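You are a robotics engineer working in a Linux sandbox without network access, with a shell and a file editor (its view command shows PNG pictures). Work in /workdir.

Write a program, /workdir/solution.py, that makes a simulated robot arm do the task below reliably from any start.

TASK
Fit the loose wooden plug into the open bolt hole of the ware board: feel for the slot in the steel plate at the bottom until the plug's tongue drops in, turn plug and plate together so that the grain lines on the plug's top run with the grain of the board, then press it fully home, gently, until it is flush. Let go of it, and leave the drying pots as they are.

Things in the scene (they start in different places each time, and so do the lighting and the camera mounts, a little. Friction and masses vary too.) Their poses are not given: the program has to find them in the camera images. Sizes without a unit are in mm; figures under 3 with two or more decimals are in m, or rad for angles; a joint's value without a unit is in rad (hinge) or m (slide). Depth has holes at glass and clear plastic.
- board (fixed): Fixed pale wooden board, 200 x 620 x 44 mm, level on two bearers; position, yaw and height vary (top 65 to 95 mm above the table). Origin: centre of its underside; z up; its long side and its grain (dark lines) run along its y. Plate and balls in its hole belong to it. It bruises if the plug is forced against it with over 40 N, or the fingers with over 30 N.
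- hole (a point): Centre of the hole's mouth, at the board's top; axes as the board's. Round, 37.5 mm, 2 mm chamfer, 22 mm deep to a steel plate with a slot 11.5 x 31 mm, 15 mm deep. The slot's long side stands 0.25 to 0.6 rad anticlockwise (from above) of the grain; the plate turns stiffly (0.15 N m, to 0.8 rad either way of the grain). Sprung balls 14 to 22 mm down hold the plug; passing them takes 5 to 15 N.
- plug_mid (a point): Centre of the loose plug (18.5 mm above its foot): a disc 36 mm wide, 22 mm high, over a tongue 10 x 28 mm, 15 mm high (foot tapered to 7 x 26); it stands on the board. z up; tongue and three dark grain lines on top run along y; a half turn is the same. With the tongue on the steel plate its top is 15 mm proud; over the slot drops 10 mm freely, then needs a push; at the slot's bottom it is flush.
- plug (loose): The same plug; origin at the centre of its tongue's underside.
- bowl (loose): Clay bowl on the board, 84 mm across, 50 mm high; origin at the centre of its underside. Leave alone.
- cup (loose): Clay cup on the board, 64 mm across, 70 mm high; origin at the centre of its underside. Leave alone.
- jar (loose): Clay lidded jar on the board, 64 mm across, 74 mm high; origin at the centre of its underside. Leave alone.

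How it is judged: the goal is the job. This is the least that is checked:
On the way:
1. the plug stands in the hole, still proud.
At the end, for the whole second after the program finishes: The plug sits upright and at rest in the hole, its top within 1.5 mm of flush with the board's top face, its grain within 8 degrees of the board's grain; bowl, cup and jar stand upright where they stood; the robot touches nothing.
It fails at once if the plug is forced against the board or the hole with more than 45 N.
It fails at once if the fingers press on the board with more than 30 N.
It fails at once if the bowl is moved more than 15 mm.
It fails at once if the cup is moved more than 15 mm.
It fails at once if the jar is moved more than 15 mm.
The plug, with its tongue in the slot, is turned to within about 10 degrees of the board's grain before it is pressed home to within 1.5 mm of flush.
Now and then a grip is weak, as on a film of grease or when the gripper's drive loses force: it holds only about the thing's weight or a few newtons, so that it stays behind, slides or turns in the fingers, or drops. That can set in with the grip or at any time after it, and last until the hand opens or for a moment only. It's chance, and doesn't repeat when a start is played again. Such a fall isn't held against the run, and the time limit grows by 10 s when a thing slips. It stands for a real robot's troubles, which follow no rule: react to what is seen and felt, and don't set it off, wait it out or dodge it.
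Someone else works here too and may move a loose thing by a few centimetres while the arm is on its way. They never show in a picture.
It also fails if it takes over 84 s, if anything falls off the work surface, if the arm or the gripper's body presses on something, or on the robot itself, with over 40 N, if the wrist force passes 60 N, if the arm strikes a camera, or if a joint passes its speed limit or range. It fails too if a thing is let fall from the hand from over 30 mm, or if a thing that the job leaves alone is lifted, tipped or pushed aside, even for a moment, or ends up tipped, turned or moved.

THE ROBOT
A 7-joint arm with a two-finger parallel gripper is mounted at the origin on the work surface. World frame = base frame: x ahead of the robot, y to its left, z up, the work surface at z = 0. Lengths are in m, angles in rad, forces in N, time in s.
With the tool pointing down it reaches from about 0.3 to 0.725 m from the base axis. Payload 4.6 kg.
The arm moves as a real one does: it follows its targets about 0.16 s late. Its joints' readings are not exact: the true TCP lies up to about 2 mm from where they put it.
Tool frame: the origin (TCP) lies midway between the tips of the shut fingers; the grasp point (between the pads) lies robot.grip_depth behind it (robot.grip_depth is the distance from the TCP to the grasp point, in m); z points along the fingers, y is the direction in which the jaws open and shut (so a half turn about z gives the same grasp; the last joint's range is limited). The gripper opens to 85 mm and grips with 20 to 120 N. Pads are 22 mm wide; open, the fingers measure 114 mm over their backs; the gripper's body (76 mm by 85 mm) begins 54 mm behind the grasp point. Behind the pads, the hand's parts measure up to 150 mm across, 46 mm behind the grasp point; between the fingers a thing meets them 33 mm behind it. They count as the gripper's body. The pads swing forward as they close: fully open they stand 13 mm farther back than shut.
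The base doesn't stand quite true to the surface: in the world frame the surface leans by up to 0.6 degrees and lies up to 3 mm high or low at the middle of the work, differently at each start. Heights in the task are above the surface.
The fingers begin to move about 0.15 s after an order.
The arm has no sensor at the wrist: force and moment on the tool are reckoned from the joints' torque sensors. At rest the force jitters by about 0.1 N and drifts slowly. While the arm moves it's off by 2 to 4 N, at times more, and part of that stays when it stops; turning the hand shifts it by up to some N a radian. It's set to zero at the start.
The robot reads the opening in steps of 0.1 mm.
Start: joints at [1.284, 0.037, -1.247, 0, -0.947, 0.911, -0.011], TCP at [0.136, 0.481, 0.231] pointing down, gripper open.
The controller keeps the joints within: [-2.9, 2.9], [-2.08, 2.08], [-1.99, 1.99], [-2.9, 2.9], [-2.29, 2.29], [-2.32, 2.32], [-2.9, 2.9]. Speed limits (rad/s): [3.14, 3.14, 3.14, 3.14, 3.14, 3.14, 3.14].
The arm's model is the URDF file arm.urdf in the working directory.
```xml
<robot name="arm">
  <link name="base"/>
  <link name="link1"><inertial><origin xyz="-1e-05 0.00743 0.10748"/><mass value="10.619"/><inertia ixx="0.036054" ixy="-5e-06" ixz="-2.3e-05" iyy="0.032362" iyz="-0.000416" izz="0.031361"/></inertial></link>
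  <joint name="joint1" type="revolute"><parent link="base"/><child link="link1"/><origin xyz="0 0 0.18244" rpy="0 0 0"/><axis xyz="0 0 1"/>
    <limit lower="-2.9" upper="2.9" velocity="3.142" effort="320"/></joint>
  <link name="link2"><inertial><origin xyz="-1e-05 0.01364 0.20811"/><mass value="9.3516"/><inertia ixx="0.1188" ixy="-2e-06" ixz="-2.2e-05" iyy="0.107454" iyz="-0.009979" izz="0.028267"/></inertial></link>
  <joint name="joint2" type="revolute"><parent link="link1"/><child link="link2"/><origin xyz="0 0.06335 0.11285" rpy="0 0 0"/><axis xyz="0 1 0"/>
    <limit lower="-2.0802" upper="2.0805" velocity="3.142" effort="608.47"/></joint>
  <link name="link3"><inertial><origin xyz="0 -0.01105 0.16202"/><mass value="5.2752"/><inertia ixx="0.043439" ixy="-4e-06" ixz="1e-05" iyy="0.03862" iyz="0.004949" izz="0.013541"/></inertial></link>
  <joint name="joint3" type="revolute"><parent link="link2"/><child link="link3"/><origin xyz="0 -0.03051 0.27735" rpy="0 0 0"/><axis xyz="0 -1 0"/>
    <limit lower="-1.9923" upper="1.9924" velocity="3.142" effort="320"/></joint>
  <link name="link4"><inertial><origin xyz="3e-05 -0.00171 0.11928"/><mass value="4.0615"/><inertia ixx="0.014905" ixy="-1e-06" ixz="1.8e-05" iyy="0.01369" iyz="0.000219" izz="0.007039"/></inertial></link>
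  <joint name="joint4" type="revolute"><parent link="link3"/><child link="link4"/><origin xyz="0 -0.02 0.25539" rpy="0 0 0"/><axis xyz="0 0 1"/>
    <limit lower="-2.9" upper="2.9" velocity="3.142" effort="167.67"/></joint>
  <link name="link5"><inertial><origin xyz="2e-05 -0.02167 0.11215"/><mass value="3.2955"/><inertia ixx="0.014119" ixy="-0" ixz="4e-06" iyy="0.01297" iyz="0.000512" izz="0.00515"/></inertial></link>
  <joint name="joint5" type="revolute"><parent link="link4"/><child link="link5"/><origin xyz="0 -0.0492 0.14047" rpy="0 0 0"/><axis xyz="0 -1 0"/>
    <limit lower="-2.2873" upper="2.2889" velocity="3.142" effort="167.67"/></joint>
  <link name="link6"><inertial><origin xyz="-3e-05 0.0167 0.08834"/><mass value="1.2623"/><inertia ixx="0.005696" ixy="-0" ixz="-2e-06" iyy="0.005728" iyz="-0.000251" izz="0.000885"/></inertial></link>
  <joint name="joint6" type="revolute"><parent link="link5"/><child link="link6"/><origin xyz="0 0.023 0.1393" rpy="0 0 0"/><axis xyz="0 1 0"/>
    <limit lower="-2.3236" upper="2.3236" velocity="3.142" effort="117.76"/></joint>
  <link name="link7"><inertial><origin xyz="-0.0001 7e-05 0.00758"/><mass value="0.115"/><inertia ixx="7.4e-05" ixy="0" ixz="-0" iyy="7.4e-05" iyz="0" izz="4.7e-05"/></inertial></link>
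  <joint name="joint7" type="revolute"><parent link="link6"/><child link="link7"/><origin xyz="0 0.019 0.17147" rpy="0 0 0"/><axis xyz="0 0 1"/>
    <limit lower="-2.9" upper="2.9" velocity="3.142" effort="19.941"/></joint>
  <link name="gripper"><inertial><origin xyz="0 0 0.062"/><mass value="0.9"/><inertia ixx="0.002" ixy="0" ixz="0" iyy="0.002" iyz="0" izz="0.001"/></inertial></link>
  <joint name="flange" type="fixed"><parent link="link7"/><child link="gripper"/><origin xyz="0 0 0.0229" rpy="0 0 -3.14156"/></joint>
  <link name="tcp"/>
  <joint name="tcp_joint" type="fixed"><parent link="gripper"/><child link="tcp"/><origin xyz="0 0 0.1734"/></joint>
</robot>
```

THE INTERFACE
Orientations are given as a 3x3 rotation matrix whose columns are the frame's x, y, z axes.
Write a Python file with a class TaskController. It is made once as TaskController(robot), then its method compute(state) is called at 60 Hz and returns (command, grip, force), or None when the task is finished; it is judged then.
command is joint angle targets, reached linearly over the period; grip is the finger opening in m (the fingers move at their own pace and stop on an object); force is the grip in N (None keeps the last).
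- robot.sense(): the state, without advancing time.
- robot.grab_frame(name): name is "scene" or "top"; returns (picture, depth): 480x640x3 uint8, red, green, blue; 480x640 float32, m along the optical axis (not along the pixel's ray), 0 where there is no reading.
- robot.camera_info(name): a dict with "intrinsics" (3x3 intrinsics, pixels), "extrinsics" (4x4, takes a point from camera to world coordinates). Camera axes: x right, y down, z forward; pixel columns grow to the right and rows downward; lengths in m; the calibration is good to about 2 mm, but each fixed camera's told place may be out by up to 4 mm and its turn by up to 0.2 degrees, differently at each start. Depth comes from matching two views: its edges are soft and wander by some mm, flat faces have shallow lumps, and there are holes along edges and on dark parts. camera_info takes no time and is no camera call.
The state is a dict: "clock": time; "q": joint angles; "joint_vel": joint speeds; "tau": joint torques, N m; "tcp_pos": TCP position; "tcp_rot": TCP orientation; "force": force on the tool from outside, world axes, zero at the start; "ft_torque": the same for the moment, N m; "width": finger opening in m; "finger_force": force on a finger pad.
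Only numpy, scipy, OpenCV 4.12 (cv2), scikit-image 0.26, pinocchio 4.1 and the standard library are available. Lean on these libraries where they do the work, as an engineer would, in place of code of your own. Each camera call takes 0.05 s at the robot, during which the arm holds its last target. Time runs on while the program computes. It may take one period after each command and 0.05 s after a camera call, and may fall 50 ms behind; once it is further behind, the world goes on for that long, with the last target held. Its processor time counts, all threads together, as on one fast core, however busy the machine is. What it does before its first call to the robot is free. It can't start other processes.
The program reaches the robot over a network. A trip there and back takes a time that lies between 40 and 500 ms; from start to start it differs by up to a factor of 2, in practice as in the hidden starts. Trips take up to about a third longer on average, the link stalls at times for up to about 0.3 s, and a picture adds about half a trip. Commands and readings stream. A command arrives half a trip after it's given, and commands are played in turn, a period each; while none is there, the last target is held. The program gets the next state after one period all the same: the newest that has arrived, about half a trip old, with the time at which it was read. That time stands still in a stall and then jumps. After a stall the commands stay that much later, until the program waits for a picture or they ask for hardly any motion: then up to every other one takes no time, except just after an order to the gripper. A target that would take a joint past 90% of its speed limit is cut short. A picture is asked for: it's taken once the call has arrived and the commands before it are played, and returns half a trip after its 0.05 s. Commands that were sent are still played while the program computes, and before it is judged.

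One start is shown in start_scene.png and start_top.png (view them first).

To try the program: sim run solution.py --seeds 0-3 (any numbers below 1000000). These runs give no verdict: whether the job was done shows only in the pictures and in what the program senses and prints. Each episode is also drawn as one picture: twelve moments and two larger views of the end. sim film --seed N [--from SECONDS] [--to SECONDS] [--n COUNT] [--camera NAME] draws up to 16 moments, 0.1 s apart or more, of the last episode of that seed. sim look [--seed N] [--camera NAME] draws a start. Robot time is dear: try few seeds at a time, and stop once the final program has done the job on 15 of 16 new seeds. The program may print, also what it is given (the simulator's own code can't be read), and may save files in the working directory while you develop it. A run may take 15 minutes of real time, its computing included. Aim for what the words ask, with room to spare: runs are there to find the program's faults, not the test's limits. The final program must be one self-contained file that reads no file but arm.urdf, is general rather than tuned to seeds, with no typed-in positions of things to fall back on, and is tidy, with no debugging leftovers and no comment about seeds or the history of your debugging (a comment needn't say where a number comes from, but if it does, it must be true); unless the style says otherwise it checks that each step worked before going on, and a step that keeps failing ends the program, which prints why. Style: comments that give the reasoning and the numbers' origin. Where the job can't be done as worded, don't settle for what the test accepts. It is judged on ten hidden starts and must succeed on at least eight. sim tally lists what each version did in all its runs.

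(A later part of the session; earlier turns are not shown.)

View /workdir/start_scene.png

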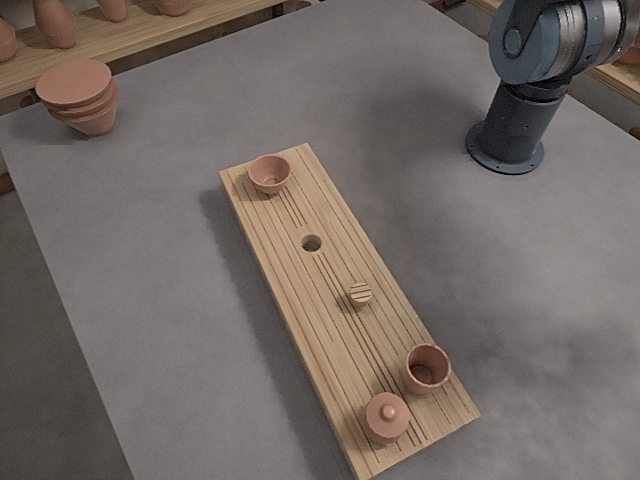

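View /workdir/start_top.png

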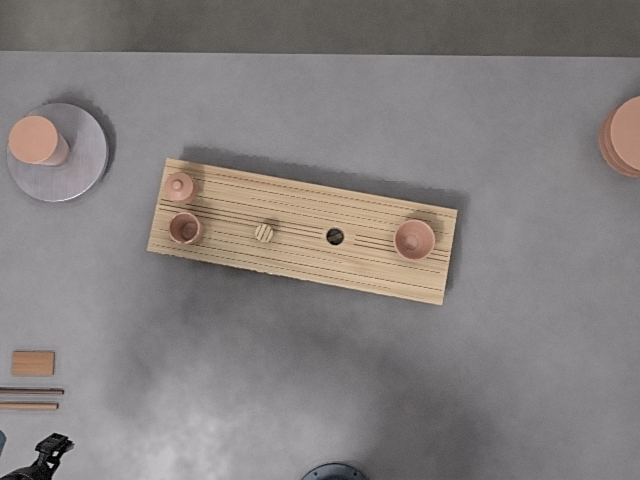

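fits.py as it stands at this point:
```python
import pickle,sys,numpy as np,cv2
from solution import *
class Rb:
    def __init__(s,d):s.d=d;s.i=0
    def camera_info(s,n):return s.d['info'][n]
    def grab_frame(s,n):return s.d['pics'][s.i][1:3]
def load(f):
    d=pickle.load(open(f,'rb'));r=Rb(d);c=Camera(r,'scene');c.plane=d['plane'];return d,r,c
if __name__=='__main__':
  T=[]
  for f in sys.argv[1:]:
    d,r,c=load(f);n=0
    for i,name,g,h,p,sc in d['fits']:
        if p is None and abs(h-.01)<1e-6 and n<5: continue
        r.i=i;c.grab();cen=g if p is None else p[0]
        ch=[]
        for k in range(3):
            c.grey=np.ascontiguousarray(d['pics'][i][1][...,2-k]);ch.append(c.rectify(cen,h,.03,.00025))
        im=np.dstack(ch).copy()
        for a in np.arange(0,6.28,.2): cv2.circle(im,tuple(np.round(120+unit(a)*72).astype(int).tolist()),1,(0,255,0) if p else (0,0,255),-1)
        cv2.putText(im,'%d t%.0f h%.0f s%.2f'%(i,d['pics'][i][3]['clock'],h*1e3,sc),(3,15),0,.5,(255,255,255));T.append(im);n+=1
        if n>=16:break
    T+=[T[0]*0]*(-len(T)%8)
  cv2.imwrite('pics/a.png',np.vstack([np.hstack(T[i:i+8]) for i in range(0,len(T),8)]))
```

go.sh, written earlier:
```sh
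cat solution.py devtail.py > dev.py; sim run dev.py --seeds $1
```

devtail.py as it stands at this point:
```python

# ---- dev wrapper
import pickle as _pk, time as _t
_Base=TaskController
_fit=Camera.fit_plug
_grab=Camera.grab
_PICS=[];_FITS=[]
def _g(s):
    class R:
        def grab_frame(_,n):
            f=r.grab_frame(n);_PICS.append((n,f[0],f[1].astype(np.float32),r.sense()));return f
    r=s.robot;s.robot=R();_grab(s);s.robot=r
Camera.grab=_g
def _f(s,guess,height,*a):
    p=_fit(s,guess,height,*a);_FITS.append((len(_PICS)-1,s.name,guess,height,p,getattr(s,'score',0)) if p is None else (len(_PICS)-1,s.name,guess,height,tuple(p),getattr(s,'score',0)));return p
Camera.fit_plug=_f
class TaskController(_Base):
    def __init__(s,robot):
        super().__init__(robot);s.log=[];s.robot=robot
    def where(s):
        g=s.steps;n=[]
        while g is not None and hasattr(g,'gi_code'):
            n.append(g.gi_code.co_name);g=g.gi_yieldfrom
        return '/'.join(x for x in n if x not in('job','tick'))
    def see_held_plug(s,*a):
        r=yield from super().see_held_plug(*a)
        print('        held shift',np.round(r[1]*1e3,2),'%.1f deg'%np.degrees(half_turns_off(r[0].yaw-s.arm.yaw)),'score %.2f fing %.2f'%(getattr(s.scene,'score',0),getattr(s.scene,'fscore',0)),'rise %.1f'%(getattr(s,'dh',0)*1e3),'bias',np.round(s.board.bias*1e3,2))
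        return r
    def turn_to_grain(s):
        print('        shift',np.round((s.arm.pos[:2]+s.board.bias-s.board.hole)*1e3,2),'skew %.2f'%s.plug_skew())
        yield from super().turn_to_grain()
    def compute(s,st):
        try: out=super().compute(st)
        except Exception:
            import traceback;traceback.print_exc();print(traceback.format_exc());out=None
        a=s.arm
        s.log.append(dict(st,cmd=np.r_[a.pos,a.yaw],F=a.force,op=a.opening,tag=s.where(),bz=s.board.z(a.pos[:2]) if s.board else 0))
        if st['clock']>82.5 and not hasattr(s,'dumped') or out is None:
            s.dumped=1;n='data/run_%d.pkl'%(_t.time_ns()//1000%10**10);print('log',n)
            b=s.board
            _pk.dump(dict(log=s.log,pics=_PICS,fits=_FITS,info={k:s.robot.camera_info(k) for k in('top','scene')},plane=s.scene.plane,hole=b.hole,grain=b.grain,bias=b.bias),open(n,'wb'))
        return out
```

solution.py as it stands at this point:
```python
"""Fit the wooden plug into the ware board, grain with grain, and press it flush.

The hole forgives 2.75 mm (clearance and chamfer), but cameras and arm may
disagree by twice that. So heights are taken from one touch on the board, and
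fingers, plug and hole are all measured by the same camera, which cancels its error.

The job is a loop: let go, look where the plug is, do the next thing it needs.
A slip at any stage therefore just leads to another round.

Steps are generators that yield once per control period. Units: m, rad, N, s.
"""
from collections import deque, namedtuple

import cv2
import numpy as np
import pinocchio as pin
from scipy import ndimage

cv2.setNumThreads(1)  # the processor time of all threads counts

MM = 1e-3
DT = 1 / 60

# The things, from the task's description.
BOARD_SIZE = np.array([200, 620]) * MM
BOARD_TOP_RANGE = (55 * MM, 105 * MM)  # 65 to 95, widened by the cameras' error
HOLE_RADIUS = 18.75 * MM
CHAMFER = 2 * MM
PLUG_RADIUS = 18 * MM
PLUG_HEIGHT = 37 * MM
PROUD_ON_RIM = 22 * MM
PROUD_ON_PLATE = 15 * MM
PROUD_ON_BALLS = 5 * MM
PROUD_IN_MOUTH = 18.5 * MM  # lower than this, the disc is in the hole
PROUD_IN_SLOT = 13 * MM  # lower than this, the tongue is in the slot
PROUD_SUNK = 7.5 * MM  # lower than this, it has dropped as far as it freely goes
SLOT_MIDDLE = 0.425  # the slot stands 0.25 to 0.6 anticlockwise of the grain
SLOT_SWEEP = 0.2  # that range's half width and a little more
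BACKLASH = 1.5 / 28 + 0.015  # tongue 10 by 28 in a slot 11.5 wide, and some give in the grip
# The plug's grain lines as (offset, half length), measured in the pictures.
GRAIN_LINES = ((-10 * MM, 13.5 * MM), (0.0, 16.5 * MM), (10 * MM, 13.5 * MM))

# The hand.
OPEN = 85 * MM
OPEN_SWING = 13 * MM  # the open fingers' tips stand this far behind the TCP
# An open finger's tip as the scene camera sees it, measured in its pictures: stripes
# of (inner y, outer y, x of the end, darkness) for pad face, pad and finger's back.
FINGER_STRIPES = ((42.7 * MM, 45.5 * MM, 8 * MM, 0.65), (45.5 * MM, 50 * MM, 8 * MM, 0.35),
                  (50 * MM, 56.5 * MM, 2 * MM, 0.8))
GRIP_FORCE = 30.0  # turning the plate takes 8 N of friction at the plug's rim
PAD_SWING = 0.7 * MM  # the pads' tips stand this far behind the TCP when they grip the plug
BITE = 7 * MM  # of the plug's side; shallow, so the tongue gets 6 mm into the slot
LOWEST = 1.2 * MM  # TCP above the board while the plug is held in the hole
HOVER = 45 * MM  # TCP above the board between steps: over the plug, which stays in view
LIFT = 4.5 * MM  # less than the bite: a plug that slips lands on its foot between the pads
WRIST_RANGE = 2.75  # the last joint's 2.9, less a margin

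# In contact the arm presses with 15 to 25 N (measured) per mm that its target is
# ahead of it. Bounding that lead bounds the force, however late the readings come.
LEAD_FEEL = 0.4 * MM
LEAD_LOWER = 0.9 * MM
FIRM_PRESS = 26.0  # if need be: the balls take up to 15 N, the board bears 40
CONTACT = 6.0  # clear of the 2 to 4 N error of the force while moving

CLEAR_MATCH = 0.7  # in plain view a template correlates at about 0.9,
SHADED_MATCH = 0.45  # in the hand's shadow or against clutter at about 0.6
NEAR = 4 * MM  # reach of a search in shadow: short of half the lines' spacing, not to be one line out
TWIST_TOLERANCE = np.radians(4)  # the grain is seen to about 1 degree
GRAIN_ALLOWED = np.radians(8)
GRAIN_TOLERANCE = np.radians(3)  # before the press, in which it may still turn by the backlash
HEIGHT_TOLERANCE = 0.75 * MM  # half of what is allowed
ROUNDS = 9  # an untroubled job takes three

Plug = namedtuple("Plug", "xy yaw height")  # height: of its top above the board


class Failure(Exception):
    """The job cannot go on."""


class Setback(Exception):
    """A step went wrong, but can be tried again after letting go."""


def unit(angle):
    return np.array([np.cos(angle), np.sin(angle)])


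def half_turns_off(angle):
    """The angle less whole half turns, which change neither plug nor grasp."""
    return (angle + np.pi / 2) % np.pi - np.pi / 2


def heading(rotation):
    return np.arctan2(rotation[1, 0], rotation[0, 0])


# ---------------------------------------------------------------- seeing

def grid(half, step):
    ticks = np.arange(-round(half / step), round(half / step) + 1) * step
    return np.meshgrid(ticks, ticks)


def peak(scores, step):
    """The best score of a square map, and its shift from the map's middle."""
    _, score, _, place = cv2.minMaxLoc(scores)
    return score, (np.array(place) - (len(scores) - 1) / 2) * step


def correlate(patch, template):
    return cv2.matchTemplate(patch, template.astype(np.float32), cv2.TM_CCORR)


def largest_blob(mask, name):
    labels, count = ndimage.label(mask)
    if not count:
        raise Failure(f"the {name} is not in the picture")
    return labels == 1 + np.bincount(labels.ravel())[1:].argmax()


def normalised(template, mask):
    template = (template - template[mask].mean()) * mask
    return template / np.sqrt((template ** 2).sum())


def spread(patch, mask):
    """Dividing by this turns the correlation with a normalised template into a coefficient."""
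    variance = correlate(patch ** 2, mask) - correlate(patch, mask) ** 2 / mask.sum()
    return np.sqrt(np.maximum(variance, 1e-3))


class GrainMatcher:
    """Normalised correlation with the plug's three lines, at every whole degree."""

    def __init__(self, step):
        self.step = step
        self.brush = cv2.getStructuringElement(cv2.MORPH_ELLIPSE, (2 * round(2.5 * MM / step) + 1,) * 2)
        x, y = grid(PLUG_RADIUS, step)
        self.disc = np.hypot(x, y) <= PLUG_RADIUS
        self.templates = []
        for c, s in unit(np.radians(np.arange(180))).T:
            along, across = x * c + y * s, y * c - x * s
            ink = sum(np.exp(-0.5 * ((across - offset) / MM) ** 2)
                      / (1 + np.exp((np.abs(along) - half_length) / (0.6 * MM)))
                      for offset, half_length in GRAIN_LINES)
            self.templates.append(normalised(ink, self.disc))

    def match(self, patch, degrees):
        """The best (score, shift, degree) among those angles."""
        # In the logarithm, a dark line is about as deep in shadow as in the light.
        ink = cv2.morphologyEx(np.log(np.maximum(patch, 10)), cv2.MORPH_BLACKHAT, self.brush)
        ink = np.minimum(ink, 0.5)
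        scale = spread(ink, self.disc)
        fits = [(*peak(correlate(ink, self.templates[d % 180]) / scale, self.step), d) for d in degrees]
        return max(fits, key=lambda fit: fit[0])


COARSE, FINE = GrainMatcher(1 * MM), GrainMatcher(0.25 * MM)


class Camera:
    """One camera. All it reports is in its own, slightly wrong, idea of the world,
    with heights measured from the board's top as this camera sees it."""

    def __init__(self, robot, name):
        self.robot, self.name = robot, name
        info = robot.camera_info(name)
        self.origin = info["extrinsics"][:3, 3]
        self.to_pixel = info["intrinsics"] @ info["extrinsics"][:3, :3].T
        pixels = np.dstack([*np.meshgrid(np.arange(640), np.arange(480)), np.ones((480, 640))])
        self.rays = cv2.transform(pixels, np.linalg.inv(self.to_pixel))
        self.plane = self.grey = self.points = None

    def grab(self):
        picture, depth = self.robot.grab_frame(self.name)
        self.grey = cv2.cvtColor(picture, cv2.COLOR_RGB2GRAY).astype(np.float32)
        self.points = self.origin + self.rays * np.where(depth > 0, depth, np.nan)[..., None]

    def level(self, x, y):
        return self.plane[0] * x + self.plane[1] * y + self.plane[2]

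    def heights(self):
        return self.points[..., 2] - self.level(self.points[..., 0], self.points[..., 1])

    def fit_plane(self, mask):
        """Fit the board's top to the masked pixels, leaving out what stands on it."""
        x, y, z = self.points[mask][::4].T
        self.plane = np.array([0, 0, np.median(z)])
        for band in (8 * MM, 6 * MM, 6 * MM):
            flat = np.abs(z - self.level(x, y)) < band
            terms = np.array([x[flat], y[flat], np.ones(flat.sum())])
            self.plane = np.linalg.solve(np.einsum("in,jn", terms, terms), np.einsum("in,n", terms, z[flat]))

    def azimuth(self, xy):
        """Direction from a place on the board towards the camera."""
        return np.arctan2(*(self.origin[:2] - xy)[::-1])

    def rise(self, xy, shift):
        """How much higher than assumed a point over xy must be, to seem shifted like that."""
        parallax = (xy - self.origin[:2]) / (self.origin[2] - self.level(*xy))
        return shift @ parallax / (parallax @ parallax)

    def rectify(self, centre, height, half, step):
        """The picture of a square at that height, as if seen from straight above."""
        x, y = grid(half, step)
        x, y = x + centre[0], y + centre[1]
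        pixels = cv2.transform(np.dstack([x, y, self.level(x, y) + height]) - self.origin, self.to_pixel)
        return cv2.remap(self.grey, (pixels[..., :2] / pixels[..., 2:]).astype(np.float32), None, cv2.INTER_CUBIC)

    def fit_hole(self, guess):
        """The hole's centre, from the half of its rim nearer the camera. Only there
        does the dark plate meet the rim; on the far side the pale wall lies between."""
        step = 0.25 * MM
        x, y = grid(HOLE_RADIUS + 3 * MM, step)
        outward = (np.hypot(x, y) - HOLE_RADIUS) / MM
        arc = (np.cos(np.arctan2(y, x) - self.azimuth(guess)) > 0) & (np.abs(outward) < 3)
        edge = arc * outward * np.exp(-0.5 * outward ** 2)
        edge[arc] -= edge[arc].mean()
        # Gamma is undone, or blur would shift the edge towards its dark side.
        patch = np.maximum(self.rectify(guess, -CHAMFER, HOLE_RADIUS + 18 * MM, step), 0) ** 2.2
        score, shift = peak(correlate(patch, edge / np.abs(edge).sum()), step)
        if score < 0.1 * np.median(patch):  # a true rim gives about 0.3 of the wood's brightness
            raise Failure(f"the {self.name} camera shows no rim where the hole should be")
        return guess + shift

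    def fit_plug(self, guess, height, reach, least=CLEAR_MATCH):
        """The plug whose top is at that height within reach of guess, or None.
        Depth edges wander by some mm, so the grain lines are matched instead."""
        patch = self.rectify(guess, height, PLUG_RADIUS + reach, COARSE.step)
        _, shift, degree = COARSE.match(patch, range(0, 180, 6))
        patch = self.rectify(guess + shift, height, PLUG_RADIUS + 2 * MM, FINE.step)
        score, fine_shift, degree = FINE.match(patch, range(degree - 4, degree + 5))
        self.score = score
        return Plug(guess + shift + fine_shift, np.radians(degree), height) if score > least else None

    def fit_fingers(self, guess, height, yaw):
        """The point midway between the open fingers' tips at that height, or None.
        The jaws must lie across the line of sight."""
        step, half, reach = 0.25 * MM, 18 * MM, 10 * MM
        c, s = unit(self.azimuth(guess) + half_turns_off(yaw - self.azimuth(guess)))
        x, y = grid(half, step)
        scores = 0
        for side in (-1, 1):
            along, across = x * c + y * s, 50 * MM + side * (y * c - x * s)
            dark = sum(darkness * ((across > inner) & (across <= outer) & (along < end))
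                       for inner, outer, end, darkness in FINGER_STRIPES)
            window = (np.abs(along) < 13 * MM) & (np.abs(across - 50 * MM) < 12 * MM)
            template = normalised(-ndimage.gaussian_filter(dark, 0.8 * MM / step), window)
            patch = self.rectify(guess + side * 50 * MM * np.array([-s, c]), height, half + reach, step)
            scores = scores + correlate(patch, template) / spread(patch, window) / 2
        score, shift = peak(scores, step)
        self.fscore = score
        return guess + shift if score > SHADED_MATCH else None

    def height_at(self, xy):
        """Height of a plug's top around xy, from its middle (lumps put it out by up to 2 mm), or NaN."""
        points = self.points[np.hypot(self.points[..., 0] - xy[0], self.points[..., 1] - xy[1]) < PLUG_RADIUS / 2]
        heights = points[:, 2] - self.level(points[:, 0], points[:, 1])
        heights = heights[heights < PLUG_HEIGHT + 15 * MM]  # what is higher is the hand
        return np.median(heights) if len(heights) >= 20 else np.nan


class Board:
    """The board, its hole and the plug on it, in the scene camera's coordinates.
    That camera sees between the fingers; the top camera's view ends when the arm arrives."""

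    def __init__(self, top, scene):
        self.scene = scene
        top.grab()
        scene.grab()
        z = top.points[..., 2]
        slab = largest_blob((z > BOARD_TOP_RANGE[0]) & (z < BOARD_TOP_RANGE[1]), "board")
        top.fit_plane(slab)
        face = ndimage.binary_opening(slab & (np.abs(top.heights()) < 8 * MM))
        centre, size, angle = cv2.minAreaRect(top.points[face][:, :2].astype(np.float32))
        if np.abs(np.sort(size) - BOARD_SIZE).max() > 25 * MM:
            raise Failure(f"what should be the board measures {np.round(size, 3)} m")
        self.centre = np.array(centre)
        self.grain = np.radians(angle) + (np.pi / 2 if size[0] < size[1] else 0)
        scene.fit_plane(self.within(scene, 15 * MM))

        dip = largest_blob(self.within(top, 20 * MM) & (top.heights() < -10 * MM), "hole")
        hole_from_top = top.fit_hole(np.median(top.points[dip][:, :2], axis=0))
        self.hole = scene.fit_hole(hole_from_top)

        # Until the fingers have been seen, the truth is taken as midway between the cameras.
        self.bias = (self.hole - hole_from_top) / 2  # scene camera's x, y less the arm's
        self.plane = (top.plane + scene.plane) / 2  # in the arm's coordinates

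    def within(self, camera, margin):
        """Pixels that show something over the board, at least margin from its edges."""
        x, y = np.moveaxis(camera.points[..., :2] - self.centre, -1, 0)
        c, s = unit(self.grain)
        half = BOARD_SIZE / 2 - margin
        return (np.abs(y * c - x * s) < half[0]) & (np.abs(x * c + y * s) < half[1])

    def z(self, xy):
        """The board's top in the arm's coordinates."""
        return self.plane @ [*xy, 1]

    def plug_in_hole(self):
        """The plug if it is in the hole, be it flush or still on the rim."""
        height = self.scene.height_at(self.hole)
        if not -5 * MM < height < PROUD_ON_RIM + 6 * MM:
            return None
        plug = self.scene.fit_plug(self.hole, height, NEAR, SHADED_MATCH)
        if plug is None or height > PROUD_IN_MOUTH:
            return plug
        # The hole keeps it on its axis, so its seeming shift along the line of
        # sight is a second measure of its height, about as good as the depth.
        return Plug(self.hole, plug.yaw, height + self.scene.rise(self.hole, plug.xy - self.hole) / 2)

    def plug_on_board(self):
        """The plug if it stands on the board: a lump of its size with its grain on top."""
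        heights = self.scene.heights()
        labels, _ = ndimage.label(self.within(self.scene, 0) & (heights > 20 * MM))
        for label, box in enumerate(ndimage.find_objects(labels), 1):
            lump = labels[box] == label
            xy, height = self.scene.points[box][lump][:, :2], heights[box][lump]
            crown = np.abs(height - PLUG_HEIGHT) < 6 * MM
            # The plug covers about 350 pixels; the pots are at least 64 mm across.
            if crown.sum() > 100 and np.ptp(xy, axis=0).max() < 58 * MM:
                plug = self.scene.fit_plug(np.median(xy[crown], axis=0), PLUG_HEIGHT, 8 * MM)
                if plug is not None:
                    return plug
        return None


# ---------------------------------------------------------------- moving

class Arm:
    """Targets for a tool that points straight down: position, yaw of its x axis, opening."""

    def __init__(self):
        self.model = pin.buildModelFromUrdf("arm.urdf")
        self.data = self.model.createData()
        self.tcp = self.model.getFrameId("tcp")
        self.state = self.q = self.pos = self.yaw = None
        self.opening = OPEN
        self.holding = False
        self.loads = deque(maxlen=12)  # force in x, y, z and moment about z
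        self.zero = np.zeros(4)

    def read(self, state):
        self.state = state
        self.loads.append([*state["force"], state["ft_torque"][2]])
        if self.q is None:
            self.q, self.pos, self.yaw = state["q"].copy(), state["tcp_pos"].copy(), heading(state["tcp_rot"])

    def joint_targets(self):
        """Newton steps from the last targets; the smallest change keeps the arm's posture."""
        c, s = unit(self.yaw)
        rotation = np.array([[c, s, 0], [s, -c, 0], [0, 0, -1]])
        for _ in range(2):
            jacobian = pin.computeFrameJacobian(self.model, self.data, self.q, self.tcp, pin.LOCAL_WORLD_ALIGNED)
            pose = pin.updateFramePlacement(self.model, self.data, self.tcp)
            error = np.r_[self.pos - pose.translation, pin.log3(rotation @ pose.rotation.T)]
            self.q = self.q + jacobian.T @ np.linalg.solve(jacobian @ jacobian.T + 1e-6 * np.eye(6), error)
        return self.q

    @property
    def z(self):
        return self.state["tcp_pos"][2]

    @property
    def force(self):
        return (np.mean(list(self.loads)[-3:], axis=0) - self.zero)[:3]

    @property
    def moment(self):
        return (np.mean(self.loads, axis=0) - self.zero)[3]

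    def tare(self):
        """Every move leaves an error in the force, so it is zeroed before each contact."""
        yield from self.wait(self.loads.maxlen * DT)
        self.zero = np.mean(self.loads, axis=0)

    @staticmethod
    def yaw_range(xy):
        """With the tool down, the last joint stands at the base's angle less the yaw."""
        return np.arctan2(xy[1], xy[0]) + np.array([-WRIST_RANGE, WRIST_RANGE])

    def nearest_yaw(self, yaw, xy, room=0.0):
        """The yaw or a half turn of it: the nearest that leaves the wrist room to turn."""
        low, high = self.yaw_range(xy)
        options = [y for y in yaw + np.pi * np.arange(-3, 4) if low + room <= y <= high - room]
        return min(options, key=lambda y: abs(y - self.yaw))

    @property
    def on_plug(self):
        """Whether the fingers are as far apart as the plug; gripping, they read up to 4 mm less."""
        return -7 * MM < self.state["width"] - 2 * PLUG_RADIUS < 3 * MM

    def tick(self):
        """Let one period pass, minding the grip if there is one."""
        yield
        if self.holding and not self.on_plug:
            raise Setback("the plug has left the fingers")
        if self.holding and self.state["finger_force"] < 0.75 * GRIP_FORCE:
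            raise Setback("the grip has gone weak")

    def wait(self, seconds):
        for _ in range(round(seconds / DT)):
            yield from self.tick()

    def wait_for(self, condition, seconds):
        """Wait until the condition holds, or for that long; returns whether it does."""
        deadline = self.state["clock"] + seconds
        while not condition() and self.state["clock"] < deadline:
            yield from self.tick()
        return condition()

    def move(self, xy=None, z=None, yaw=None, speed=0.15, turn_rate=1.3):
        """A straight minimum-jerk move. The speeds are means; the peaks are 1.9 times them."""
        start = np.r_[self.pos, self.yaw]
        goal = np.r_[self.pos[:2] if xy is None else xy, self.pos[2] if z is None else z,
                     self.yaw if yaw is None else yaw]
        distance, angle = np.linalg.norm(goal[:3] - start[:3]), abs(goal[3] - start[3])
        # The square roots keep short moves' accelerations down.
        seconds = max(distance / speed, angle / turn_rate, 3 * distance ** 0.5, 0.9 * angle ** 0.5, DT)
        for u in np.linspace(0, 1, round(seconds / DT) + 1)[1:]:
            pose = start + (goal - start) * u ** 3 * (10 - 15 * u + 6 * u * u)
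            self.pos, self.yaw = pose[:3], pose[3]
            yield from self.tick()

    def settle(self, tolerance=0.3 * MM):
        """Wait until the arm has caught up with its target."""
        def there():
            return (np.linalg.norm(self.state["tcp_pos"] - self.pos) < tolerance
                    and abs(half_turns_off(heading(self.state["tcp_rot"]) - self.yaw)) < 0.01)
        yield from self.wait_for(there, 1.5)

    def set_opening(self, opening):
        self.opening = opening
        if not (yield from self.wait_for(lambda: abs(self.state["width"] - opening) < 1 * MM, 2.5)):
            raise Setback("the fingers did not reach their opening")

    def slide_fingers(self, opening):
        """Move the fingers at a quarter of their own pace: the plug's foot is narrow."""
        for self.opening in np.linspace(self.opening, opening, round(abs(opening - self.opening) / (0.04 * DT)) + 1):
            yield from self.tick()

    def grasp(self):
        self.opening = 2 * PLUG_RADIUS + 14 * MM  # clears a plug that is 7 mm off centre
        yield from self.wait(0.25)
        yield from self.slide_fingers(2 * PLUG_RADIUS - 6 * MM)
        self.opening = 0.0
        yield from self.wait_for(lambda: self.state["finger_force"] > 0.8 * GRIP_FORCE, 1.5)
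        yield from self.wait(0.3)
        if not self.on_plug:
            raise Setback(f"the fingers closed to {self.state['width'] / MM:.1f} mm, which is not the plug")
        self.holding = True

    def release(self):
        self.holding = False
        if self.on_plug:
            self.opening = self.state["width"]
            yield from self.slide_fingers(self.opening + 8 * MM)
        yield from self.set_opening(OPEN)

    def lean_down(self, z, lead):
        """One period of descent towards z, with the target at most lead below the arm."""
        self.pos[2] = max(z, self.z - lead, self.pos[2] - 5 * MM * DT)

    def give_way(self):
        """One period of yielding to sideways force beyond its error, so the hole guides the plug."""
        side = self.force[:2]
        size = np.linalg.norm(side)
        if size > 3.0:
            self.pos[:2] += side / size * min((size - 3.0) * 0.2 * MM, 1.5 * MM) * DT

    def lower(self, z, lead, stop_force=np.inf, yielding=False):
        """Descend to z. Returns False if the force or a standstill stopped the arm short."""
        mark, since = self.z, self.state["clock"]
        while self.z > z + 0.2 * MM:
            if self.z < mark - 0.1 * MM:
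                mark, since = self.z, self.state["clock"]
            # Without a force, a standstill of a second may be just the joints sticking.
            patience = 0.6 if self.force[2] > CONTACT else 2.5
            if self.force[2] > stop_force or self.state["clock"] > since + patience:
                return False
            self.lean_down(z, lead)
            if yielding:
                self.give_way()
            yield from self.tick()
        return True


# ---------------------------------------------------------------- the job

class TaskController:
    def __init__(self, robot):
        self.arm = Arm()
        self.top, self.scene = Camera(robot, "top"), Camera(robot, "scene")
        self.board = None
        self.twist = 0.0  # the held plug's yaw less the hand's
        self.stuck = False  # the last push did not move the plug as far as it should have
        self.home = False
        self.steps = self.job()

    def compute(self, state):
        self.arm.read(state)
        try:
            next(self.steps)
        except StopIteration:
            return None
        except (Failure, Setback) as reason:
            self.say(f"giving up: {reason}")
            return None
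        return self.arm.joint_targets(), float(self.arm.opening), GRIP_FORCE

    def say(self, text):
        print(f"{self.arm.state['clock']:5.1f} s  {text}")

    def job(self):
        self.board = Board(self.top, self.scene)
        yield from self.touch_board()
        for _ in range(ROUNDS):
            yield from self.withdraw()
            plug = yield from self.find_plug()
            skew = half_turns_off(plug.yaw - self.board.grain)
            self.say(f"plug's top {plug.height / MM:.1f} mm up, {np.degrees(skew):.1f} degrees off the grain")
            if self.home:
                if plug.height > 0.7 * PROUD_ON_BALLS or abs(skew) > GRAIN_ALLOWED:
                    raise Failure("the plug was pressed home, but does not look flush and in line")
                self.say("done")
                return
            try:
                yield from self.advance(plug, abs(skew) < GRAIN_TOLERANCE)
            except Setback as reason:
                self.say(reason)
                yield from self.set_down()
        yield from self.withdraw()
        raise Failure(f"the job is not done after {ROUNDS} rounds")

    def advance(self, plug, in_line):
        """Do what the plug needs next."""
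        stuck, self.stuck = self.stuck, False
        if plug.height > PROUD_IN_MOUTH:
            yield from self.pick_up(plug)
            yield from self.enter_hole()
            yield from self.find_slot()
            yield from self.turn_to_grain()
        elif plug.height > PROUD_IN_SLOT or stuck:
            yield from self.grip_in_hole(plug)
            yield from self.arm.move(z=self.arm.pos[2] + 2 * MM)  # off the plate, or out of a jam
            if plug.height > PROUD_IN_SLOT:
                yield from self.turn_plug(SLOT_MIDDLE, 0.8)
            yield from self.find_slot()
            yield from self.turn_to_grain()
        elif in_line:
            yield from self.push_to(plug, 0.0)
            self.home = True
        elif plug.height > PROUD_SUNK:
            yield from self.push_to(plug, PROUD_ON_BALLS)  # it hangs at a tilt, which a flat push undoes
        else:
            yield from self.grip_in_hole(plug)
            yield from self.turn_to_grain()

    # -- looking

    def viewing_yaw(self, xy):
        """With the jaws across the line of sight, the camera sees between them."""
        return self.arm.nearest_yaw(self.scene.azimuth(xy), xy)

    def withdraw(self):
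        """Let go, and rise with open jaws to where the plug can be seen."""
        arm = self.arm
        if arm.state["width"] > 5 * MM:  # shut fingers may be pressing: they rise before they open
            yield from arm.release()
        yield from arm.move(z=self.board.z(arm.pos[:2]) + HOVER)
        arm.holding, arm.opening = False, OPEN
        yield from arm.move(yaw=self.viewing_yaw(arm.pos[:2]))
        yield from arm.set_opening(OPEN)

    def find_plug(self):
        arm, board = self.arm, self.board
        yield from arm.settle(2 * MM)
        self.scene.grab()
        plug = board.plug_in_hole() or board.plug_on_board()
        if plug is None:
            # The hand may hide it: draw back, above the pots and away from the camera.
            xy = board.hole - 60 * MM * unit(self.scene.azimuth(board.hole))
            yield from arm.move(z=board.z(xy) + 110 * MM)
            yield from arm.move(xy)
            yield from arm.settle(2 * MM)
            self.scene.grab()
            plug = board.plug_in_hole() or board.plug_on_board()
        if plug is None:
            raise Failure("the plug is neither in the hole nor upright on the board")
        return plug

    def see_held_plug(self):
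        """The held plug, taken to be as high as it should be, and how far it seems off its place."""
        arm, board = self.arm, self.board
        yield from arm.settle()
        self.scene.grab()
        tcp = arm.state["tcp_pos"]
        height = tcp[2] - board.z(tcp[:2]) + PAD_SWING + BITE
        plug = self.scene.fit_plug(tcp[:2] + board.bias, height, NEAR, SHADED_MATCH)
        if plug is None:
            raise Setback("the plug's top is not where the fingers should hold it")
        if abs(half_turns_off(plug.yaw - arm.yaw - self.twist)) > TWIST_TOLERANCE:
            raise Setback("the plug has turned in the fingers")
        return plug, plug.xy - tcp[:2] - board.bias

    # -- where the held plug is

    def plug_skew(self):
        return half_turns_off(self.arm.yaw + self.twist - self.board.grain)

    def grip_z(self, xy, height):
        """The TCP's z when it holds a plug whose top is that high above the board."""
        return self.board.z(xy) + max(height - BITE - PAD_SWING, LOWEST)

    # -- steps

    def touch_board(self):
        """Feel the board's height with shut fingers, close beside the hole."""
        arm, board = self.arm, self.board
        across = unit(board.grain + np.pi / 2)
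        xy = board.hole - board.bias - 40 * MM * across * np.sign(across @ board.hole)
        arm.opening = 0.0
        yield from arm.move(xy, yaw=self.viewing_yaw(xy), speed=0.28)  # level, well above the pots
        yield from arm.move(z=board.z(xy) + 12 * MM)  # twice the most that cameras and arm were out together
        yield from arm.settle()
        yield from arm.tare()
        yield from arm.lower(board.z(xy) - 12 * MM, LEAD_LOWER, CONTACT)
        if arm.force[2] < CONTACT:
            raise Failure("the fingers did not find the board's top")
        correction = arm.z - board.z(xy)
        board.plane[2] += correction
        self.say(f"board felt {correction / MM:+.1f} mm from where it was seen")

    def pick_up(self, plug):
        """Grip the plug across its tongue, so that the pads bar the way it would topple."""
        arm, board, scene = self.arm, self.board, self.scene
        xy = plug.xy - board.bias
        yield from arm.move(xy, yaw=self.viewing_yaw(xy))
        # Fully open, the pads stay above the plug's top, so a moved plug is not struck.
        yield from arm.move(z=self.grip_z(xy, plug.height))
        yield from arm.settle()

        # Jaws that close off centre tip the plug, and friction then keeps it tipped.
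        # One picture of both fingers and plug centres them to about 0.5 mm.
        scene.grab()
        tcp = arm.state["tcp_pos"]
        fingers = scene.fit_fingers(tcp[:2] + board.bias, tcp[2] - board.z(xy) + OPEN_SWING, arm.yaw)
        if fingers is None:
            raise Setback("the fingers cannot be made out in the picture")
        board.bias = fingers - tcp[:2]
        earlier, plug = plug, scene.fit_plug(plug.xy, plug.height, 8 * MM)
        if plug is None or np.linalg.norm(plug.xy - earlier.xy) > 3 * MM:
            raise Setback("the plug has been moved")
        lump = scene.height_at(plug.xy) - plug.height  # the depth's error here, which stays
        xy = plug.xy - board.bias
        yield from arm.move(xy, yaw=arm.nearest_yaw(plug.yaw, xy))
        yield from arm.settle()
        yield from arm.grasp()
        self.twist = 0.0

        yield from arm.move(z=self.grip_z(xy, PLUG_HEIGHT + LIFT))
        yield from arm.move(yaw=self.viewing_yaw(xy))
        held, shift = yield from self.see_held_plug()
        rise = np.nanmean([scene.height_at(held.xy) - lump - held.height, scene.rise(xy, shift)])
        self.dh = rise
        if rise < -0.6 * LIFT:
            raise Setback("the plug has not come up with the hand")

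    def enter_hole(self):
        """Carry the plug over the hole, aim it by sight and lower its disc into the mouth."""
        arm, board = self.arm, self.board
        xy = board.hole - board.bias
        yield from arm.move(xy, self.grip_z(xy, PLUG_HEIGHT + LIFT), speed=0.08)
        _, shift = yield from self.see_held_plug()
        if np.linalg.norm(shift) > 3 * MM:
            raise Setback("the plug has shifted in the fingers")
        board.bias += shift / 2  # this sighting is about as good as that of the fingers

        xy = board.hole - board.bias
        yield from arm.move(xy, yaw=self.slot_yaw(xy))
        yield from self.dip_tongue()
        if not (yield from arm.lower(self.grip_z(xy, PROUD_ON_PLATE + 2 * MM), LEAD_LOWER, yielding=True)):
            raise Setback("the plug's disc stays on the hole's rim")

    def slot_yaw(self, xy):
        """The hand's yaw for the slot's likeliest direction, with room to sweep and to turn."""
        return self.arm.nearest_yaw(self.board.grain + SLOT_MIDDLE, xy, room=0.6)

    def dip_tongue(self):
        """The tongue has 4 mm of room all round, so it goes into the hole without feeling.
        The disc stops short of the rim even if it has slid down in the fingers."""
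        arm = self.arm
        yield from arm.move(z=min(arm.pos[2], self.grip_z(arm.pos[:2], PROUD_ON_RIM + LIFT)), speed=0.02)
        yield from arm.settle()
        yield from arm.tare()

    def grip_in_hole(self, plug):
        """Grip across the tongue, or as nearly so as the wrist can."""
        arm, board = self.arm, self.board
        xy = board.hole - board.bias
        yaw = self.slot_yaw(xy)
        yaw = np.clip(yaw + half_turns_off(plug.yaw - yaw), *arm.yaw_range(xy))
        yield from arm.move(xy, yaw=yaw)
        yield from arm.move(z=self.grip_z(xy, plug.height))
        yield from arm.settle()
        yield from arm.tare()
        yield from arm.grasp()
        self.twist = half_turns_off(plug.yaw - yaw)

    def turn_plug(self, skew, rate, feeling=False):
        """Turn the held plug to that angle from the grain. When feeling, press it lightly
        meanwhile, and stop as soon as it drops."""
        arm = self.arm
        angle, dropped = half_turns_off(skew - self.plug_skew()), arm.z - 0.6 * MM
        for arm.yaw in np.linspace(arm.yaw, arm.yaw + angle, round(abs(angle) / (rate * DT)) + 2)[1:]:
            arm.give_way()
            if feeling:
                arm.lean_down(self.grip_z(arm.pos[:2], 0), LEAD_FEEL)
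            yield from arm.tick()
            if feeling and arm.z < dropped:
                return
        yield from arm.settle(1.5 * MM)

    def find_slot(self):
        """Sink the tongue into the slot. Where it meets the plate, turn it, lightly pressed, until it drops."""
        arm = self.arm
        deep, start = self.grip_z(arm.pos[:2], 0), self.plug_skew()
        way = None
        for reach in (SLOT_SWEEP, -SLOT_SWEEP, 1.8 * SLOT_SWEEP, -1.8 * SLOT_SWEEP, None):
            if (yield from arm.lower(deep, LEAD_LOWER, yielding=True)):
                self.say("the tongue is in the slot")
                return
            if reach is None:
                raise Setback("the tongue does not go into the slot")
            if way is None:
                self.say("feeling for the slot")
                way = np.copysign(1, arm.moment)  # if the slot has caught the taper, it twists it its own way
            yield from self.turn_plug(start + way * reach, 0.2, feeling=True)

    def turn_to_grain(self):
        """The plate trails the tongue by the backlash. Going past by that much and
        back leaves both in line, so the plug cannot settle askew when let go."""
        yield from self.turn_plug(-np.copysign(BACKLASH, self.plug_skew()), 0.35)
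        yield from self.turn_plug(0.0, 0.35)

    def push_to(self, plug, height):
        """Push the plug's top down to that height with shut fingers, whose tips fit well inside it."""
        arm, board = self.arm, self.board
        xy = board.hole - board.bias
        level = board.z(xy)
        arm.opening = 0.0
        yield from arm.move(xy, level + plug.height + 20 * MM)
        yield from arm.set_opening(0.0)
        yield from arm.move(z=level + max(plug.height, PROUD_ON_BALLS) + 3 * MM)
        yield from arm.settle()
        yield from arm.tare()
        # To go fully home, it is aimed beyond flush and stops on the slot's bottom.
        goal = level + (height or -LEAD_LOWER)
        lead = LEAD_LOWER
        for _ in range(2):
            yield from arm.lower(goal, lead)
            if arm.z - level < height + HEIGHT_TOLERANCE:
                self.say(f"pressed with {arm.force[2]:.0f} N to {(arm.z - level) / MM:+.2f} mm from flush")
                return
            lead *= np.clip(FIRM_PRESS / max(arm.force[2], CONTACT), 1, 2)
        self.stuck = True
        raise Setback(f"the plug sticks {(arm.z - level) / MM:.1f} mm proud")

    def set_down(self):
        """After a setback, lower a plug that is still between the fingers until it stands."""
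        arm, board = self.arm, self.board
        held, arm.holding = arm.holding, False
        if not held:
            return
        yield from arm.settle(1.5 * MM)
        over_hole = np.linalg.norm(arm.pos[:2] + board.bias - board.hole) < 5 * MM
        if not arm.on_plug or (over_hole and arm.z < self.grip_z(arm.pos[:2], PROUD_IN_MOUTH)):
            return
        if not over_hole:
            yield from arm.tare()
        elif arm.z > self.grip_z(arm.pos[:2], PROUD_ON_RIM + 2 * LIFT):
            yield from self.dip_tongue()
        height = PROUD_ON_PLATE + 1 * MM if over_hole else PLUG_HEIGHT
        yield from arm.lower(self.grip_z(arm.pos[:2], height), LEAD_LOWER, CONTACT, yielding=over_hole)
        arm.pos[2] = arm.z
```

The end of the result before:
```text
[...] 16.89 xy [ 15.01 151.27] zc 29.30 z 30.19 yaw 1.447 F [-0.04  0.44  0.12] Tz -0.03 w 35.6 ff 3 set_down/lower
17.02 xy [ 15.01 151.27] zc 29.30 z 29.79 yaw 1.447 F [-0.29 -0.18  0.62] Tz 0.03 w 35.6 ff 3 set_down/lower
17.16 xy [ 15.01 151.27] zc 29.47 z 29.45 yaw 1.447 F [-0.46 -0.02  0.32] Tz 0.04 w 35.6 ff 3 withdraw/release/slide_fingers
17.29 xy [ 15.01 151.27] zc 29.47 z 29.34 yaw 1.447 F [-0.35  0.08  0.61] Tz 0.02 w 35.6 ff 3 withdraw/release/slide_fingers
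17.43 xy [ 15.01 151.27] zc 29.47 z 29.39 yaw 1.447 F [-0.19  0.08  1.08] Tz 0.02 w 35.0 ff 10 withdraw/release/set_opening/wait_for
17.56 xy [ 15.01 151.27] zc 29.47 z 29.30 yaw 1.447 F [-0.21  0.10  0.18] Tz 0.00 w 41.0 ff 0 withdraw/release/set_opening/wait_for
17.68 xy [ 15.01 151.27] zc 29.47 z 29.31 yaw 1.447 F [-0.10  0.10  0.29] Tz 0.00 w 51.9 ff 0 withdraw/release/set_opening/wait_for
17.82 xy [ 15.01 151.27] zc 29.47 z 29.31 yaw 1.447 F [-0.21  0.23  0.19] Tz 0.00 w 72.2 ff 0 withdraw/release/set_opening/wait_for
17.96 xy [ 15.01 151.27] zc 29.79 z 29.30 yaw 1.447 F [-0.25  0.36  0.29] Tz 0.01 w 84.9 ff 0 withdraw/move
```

```bash
cd /workdir; cat > t10.py <<'E'
from fits import *
T=[]
for f in sys.argv[1:]:
    d,r,c=load(f)
    for i,name,g,h,p,sc in [x for x in d['fits'] if .0375<x[3]<.045][:2]:
        ch=[]
        for k in range(3):
            c.grey=np.ascontiguousarray(d['pics'][i][1][...,2-k]);ch.append(c.rectify(g,h,.05,.000125))
        im=np.dstack(ch).copy();a=c.azimuth(g)
        a=a+half_turns_off(heading(d['pics'][i][3]['tcp_rot'])-a)
        im=cv2.warpAffine(im,cv2.getRotationMatrix2D((400,400),np.degrees(a)-90,1),(801,801))[160:760,170:630]
        im=np.clip((im-40.)*1.6,0,255).astype('uint8')
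        for a in np.arange(0,6.28,.3): cv2.circle(im,tuple(np.round([230,240]+unit(a)*144).astype(int).tolist()),1,(0,255,0),-1)
        T.append(im)
cv2.imwrite('pics/a.png',np.hstack(T))
E
python t10.py data/run_5475862095.pkl data/run_5342287235.pkl
```

View /workdir/pics/a.png

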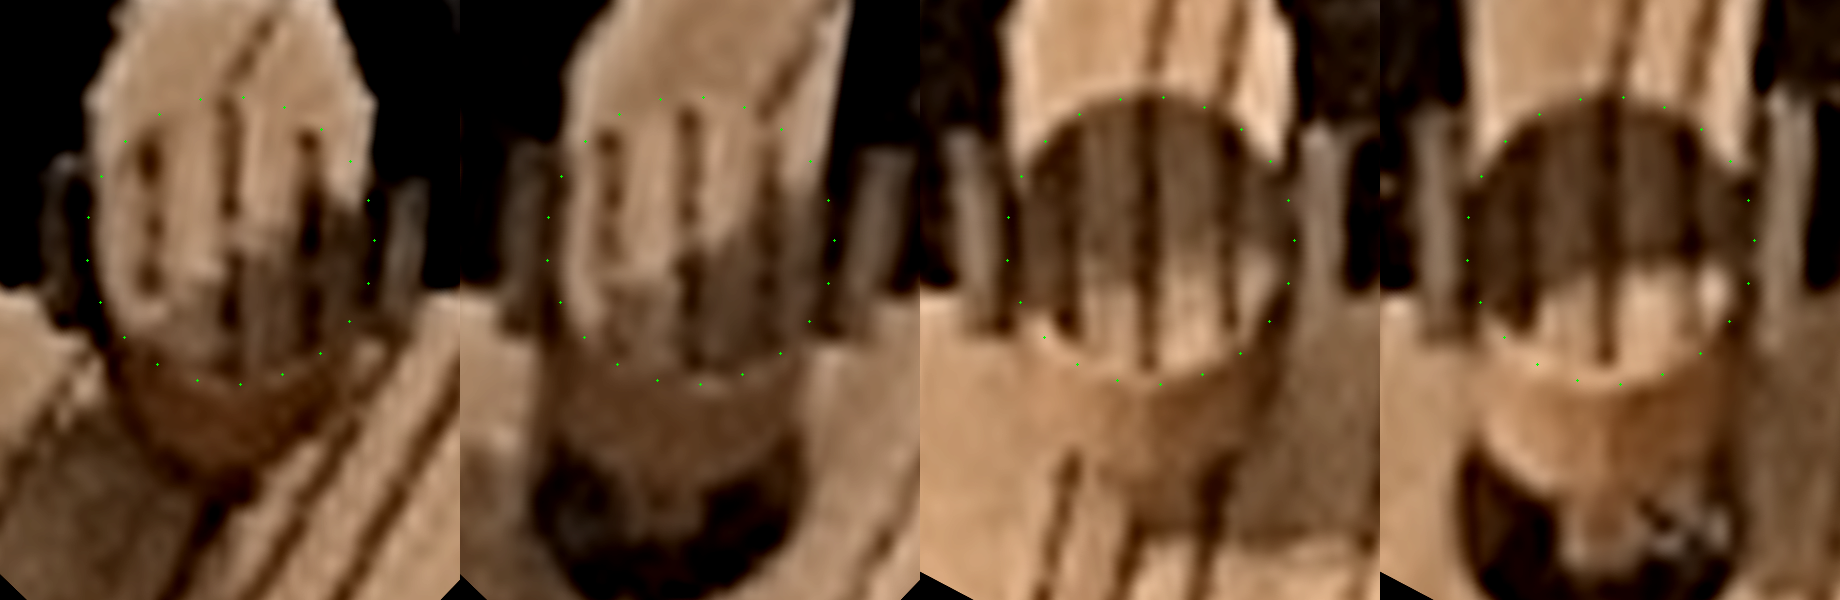

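```bash
cd /workdir; python - <<'E'
s=open('solution.py').read()
def rep(a,b):
    global s
    assert s.count(a)==1,(s.count(a),a)
    s=s.replace(a,b)
def between(a,b,new):
    global s
    i=s.index(a);j=s.index(b,i) if b else len(s)
    s=s[:i]+new+s[j:]
between("    def see_held_plug","    # -- where",'''    def see_held_plug(self):
        """Check that the plug is still square in the fingers. Their shadow can hide the
        lines' ends, so this view is not good enough to aim by."""
        arm, board = self.arm, self.board
        yield from arm.settle(0.6 * MM)
        self.scene.grab()
        tcp = arm.state["tcp_pos"]
        expected = Plug(tcp[:2] + board.bias, arm.yaw + self.twist, tcp[2] - board.z(tcp[:2]) + PAD_SWING + BITE)
        seen = self.scene.fit_plug(expected.xy, expected.height, NEAR, SHADED_MATCH)
        if seen is None:
            raise Setback("the plug's top is not where the fingers should hold it")
        if abs(half_turns_off(seen.yaw - expected.yaw)) > TWIST_TOLERANCE:
            raise Setback("the plug has turned in the fingers")
        return expected

''')
rep("        xy = plug.xy - board.bias\n        yield from arm.move(xy, yaw=arm.nearest_yaw","        xy = (plug.xy + earlier.xy) / 2 - board.bias\n        yield from arm.move(xy, yaw=arm.nearest_yaw")
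between("        held, shift = yield","            raise Setback(\"the plug has not come","""        held = yield from self.see_held_plug()
        self.dh = scene.height_at(held.xy) - lump - held.height
        if scene.height_at(held.xy) - lump < held.height - 0.6 * LIFT:
""")
between("        _, shift = yield from self.see_held_plug()","        yield from arm.move(xy, yaw=self.slot_yaw","        yield from self.see_held_plug()\n")
rep("Carry the plug over the hole, aim it by sight and lower","Carry the plug over the hole and lower")
rep("            plug = yield from self.find_plug()\n","""            plug = yield from self.find_plug()
            if plug is None:
                yield from self.straighten()
                continue
""")
between("    def find_plug","    def see_held",'''    def find_plug(self):
        """The upright plug, or None if it leans in the hole's mouth."""
        arm, board = self.arm, self.board
        for drawn_back in (False, True):
            if drawn_back:  # the hand may hide it: go above the pots and away from the camera
                xy = board.hole - 60 * MM * unit(self.scene.azimuth(board.hole))
                yield from arm.move(z=board.z(xy) + 110 * MM)
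                yield from arm.move(xy)
            yield from arm.settle(2 * MM)
            self.scene.grab()
            plug = board.plug_in_hole() or board.plug_on_board()
            if plug is not None or PROUD_SUNK < self.scene.height_at(board.hole) < PROUD_ON_RIM + 6 * MM:
                return plug
        raise Failure("the plug is neither in the hole nor upright on the board")

''')
rep("    def turn_plug(",'''    def straighten(self):
        """Stand up a plug that leans in the hole's mouth: the jaws close in on the hole
        from all four sides, just short of gripping."""
        arm, board = self.arm, self.board
        self.say("the plug leans in the hole's mouth")
        xy = board.hole - board.bias
        yield from arm.move(xy)
        yield from arm.move(z=board.z(xy) + 2 * MM)
        for yaw in (arm.yaw, arm.nearest_yaw(arm.yaw + np.pi / 2, xy)):
            yield from arm.move(yaw=yaw)
            yield from arm.settle(1 * MM)
            yield from arm.slide_fingers(2 * PLUG_RADIUS + 1 * MM)
            yield from arm.wait(0.4)
            yield from arm.set_opening(OPEN)

    def turn_plug(''')
open('solution.py','w').write(s)
d=open('devtail.py').read()
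i=d.index("        print('        held shift'");j=d.index("\n",i)
d=d[:i]+"        print('        held shift',np.round((_FITS[-1][4][0]-r.xy)*1e3,2),'score %.2f fing %.2f'%(getattr(s.scene,'score',0),getattr(s.scene,'fscore',0)),'rise %.1f'%(getattr(s,'dh',0)*1e3),'bias',np.round(s.board.bias*1e3,2))"+d[j:]
open('devtail.py','w').write(d)
E
(cat solution.py devtail.py; echo "MODE='rim'"; cat inj.py) > dev_rim.py; sim run dev_rim.py --seeds 13; sh go.sh 14-17
```

```text
seed 13: stopped at 84.00 s: out of time (84.0 s, 0.95 s of it while the program computed)
  peaks (forces smoothed over 0.04 s; joint_speed as a share of its limit): {'wrist_N': 17.66, 'joint_speed': 0.74}
  printed:
      9.9 s  board felt -1.1 mm from where it was seen
     11.4 s  plug's top 37.0 mm up, -86.1 degrees off the grain
            held shift [-0.25 -0.25] score 0.79 fing 0.77 rise 0.0 bias [-4.5  -0.62]
            held shift [ 0.   -1.25] score 0.76 fing 0.77 rise -0.2 bias [-4.5  -0.62]
     26.8 s  the plug's disc stays on the hole's rim
     29.5 s  the plug leans in the hole's mouth
     39.2 s  the plug leans in the hole's mouth
     48.8 s  the plug leans in the hole's mouth
     58.4 s  the plug leans in the hole's mouth
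     68.2 s  the plug leans in the hole's mouth
     77.8 s  the plug leans in the hole's mouth
    log data/run_5773341796.pkl
seed 13 drawn, picture: /workdir/pics/film_26_13.png
1 run
seed 14: ran (53.45 s, 0.82 s of it while the program computed)
  peaks (forces smoothed over 0.04 s; joint_speed as a share of its limit): {'wrist_N': 15.18, 'joint_speed': 0.75}
  printed:
      9.1 s  board felt +2.9 mm from where it was seen
     10.7 s  plug's top 37.0 mm up, 36.3 degrees off the grain
            held shift [-0.75 -0.75] score 0.74 fing 0.87 rise 0.0 bias [-1.25  3.63]
            held shift [-0.5 -0.5] score 0.73 fing 0.87 rise 0.3 bias [-1.25  3.63]
     30.8 s  the tongue is in the slot
            shift [0. 0.] skew 0.42
     35.8 s  plug's top 4.6 mm up, 3.3 degrees off the grain
            shift [0. 0.] skew 0.06
     43.6 s  plug's top 5.3 mm up, -0.7 degrees off the grain
     50.0 s  pressed with 13 N to -0.07 mm from flush
     51.6 s  plug's top 0.1 mm up, -2.7 degrees off the grain
     51.6 s  done
    log data/run_5837651965.pkl
seed 15: ran (47.0 s, 0.73 s of it while the program computed)
  peaks (forces smoothed over 0.04 s; joint_speed as a share of its limit): {'wrist_N': 15.88, 'joint_speed': 0.51}
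  printed:
      8.6 s  board felt +0.9 mm from where it was seen
     10.1 s  plug's top 37.0 mm up, -27.4 degrees off the grain
            held shift [ 0.25 -0.5 ] score 0.62 fing 0.92 rise 0.0 bias [-1.13  2.  ]
            held shift [0.25 0.5 ] score 0.76 fing 0.92 rise 0.6 bias [-1.13  2.  ]
     25.6 s  the tongue is in the slot
            shift [ 0. -0.] skew 0.43
     30.0 s  plug's top 4.6 mm up, 23.6 degrees off the grain
            shift [0. 0.] skew 0.41
     38.0 s  plug's top 4.1 mm up, -2.4 degrees off the grain
     43.7 s  pressed with 15 N to -0.02 mm from flush
     45.3 s  plug's top -0.5 mm up, -2.4 degrees off the grain
     45.3 s  done
    log data/run_5837246470.pkl
seed 16: ran (47.6 s, 0.72 s of it while the program computed)
  peaks (forces smoothed over 0.04 s; joint_speed as a share of its limit): {'wrist_N': 15.88, 'joint_speed': 0.74}
  printed:
      9.3 s  board felt +1.1 mm from where it was seen
     10.9 s  plug's top 37.0 mm up, 61.3 degrees off the grain
            held shift [-2.   -2.75] score 0.69 fing 0.93 rise 0.0 bias [-0.13  4.  ]
            held shift [-1.25 -1.5 ] score 0.76 fing 0.93 rise -0.1 bias [-0.13  4.  ]
     31.2 s  feeling for the slot
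     32.6 s  the tongue is in the slot
            shift [0.02 0.02] skew 0.56
     37.9 s  plug's top 4.6 mm up, -1.7 degrees off the grain
     44.2 s  pressed with 15 N to +0.02 mm from flush
     45.8 s  plug's top 0.4 mm up, 0.3 degrees off the grain
     45.8 s  done
    log data/run_5829746634.pkl
seed 17: ran (42.58 s, 0.76 s of it while the program computed)
  peaks (forces smoothed over 0.04 s; joint_speed as a share of its limit): {'wrist_N': 15.78, 'joint_speed': 0.58}
  printed:
      9.6 s  board felt -1.1 mm from where it was seen
     11.1 s  plug's top 37.0 mm up, 19.0 degrees off the grain
            held shift [-0.25  0.  ] score 0.71 fing 0.81 rise 0.0 bias [2.75 1.75]
            held shift [0.25 1.  ] score 0.75 fing 0.81 rise 1.0 bias [2.75 1.75]
     28.7 s  the tongue is in the slot
            shift [-0.11 -0.38] skew 0.43
     33.2 s  plug's top 6.1 mm up, 2.0 degrees off the grain
     39.2 s  pressed with 15 N to -0.00 mm from flush
     40.8 s  plug's top 0.9 mm up, 0.0 degrees off the grain
     40.8 s  done
    log data/run_5826936154.pkl
seed 14 drawn, picture: /workdir/pics/film_30_14.png
seed 15 drawn, picture: /workdir/pics/film_30_15.png
seed 16 drawn, picture: /workdir/pics/film_30_16.png
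seed 17 drawn, picture: /workdir/pics/film_30_17.png
4 run
```

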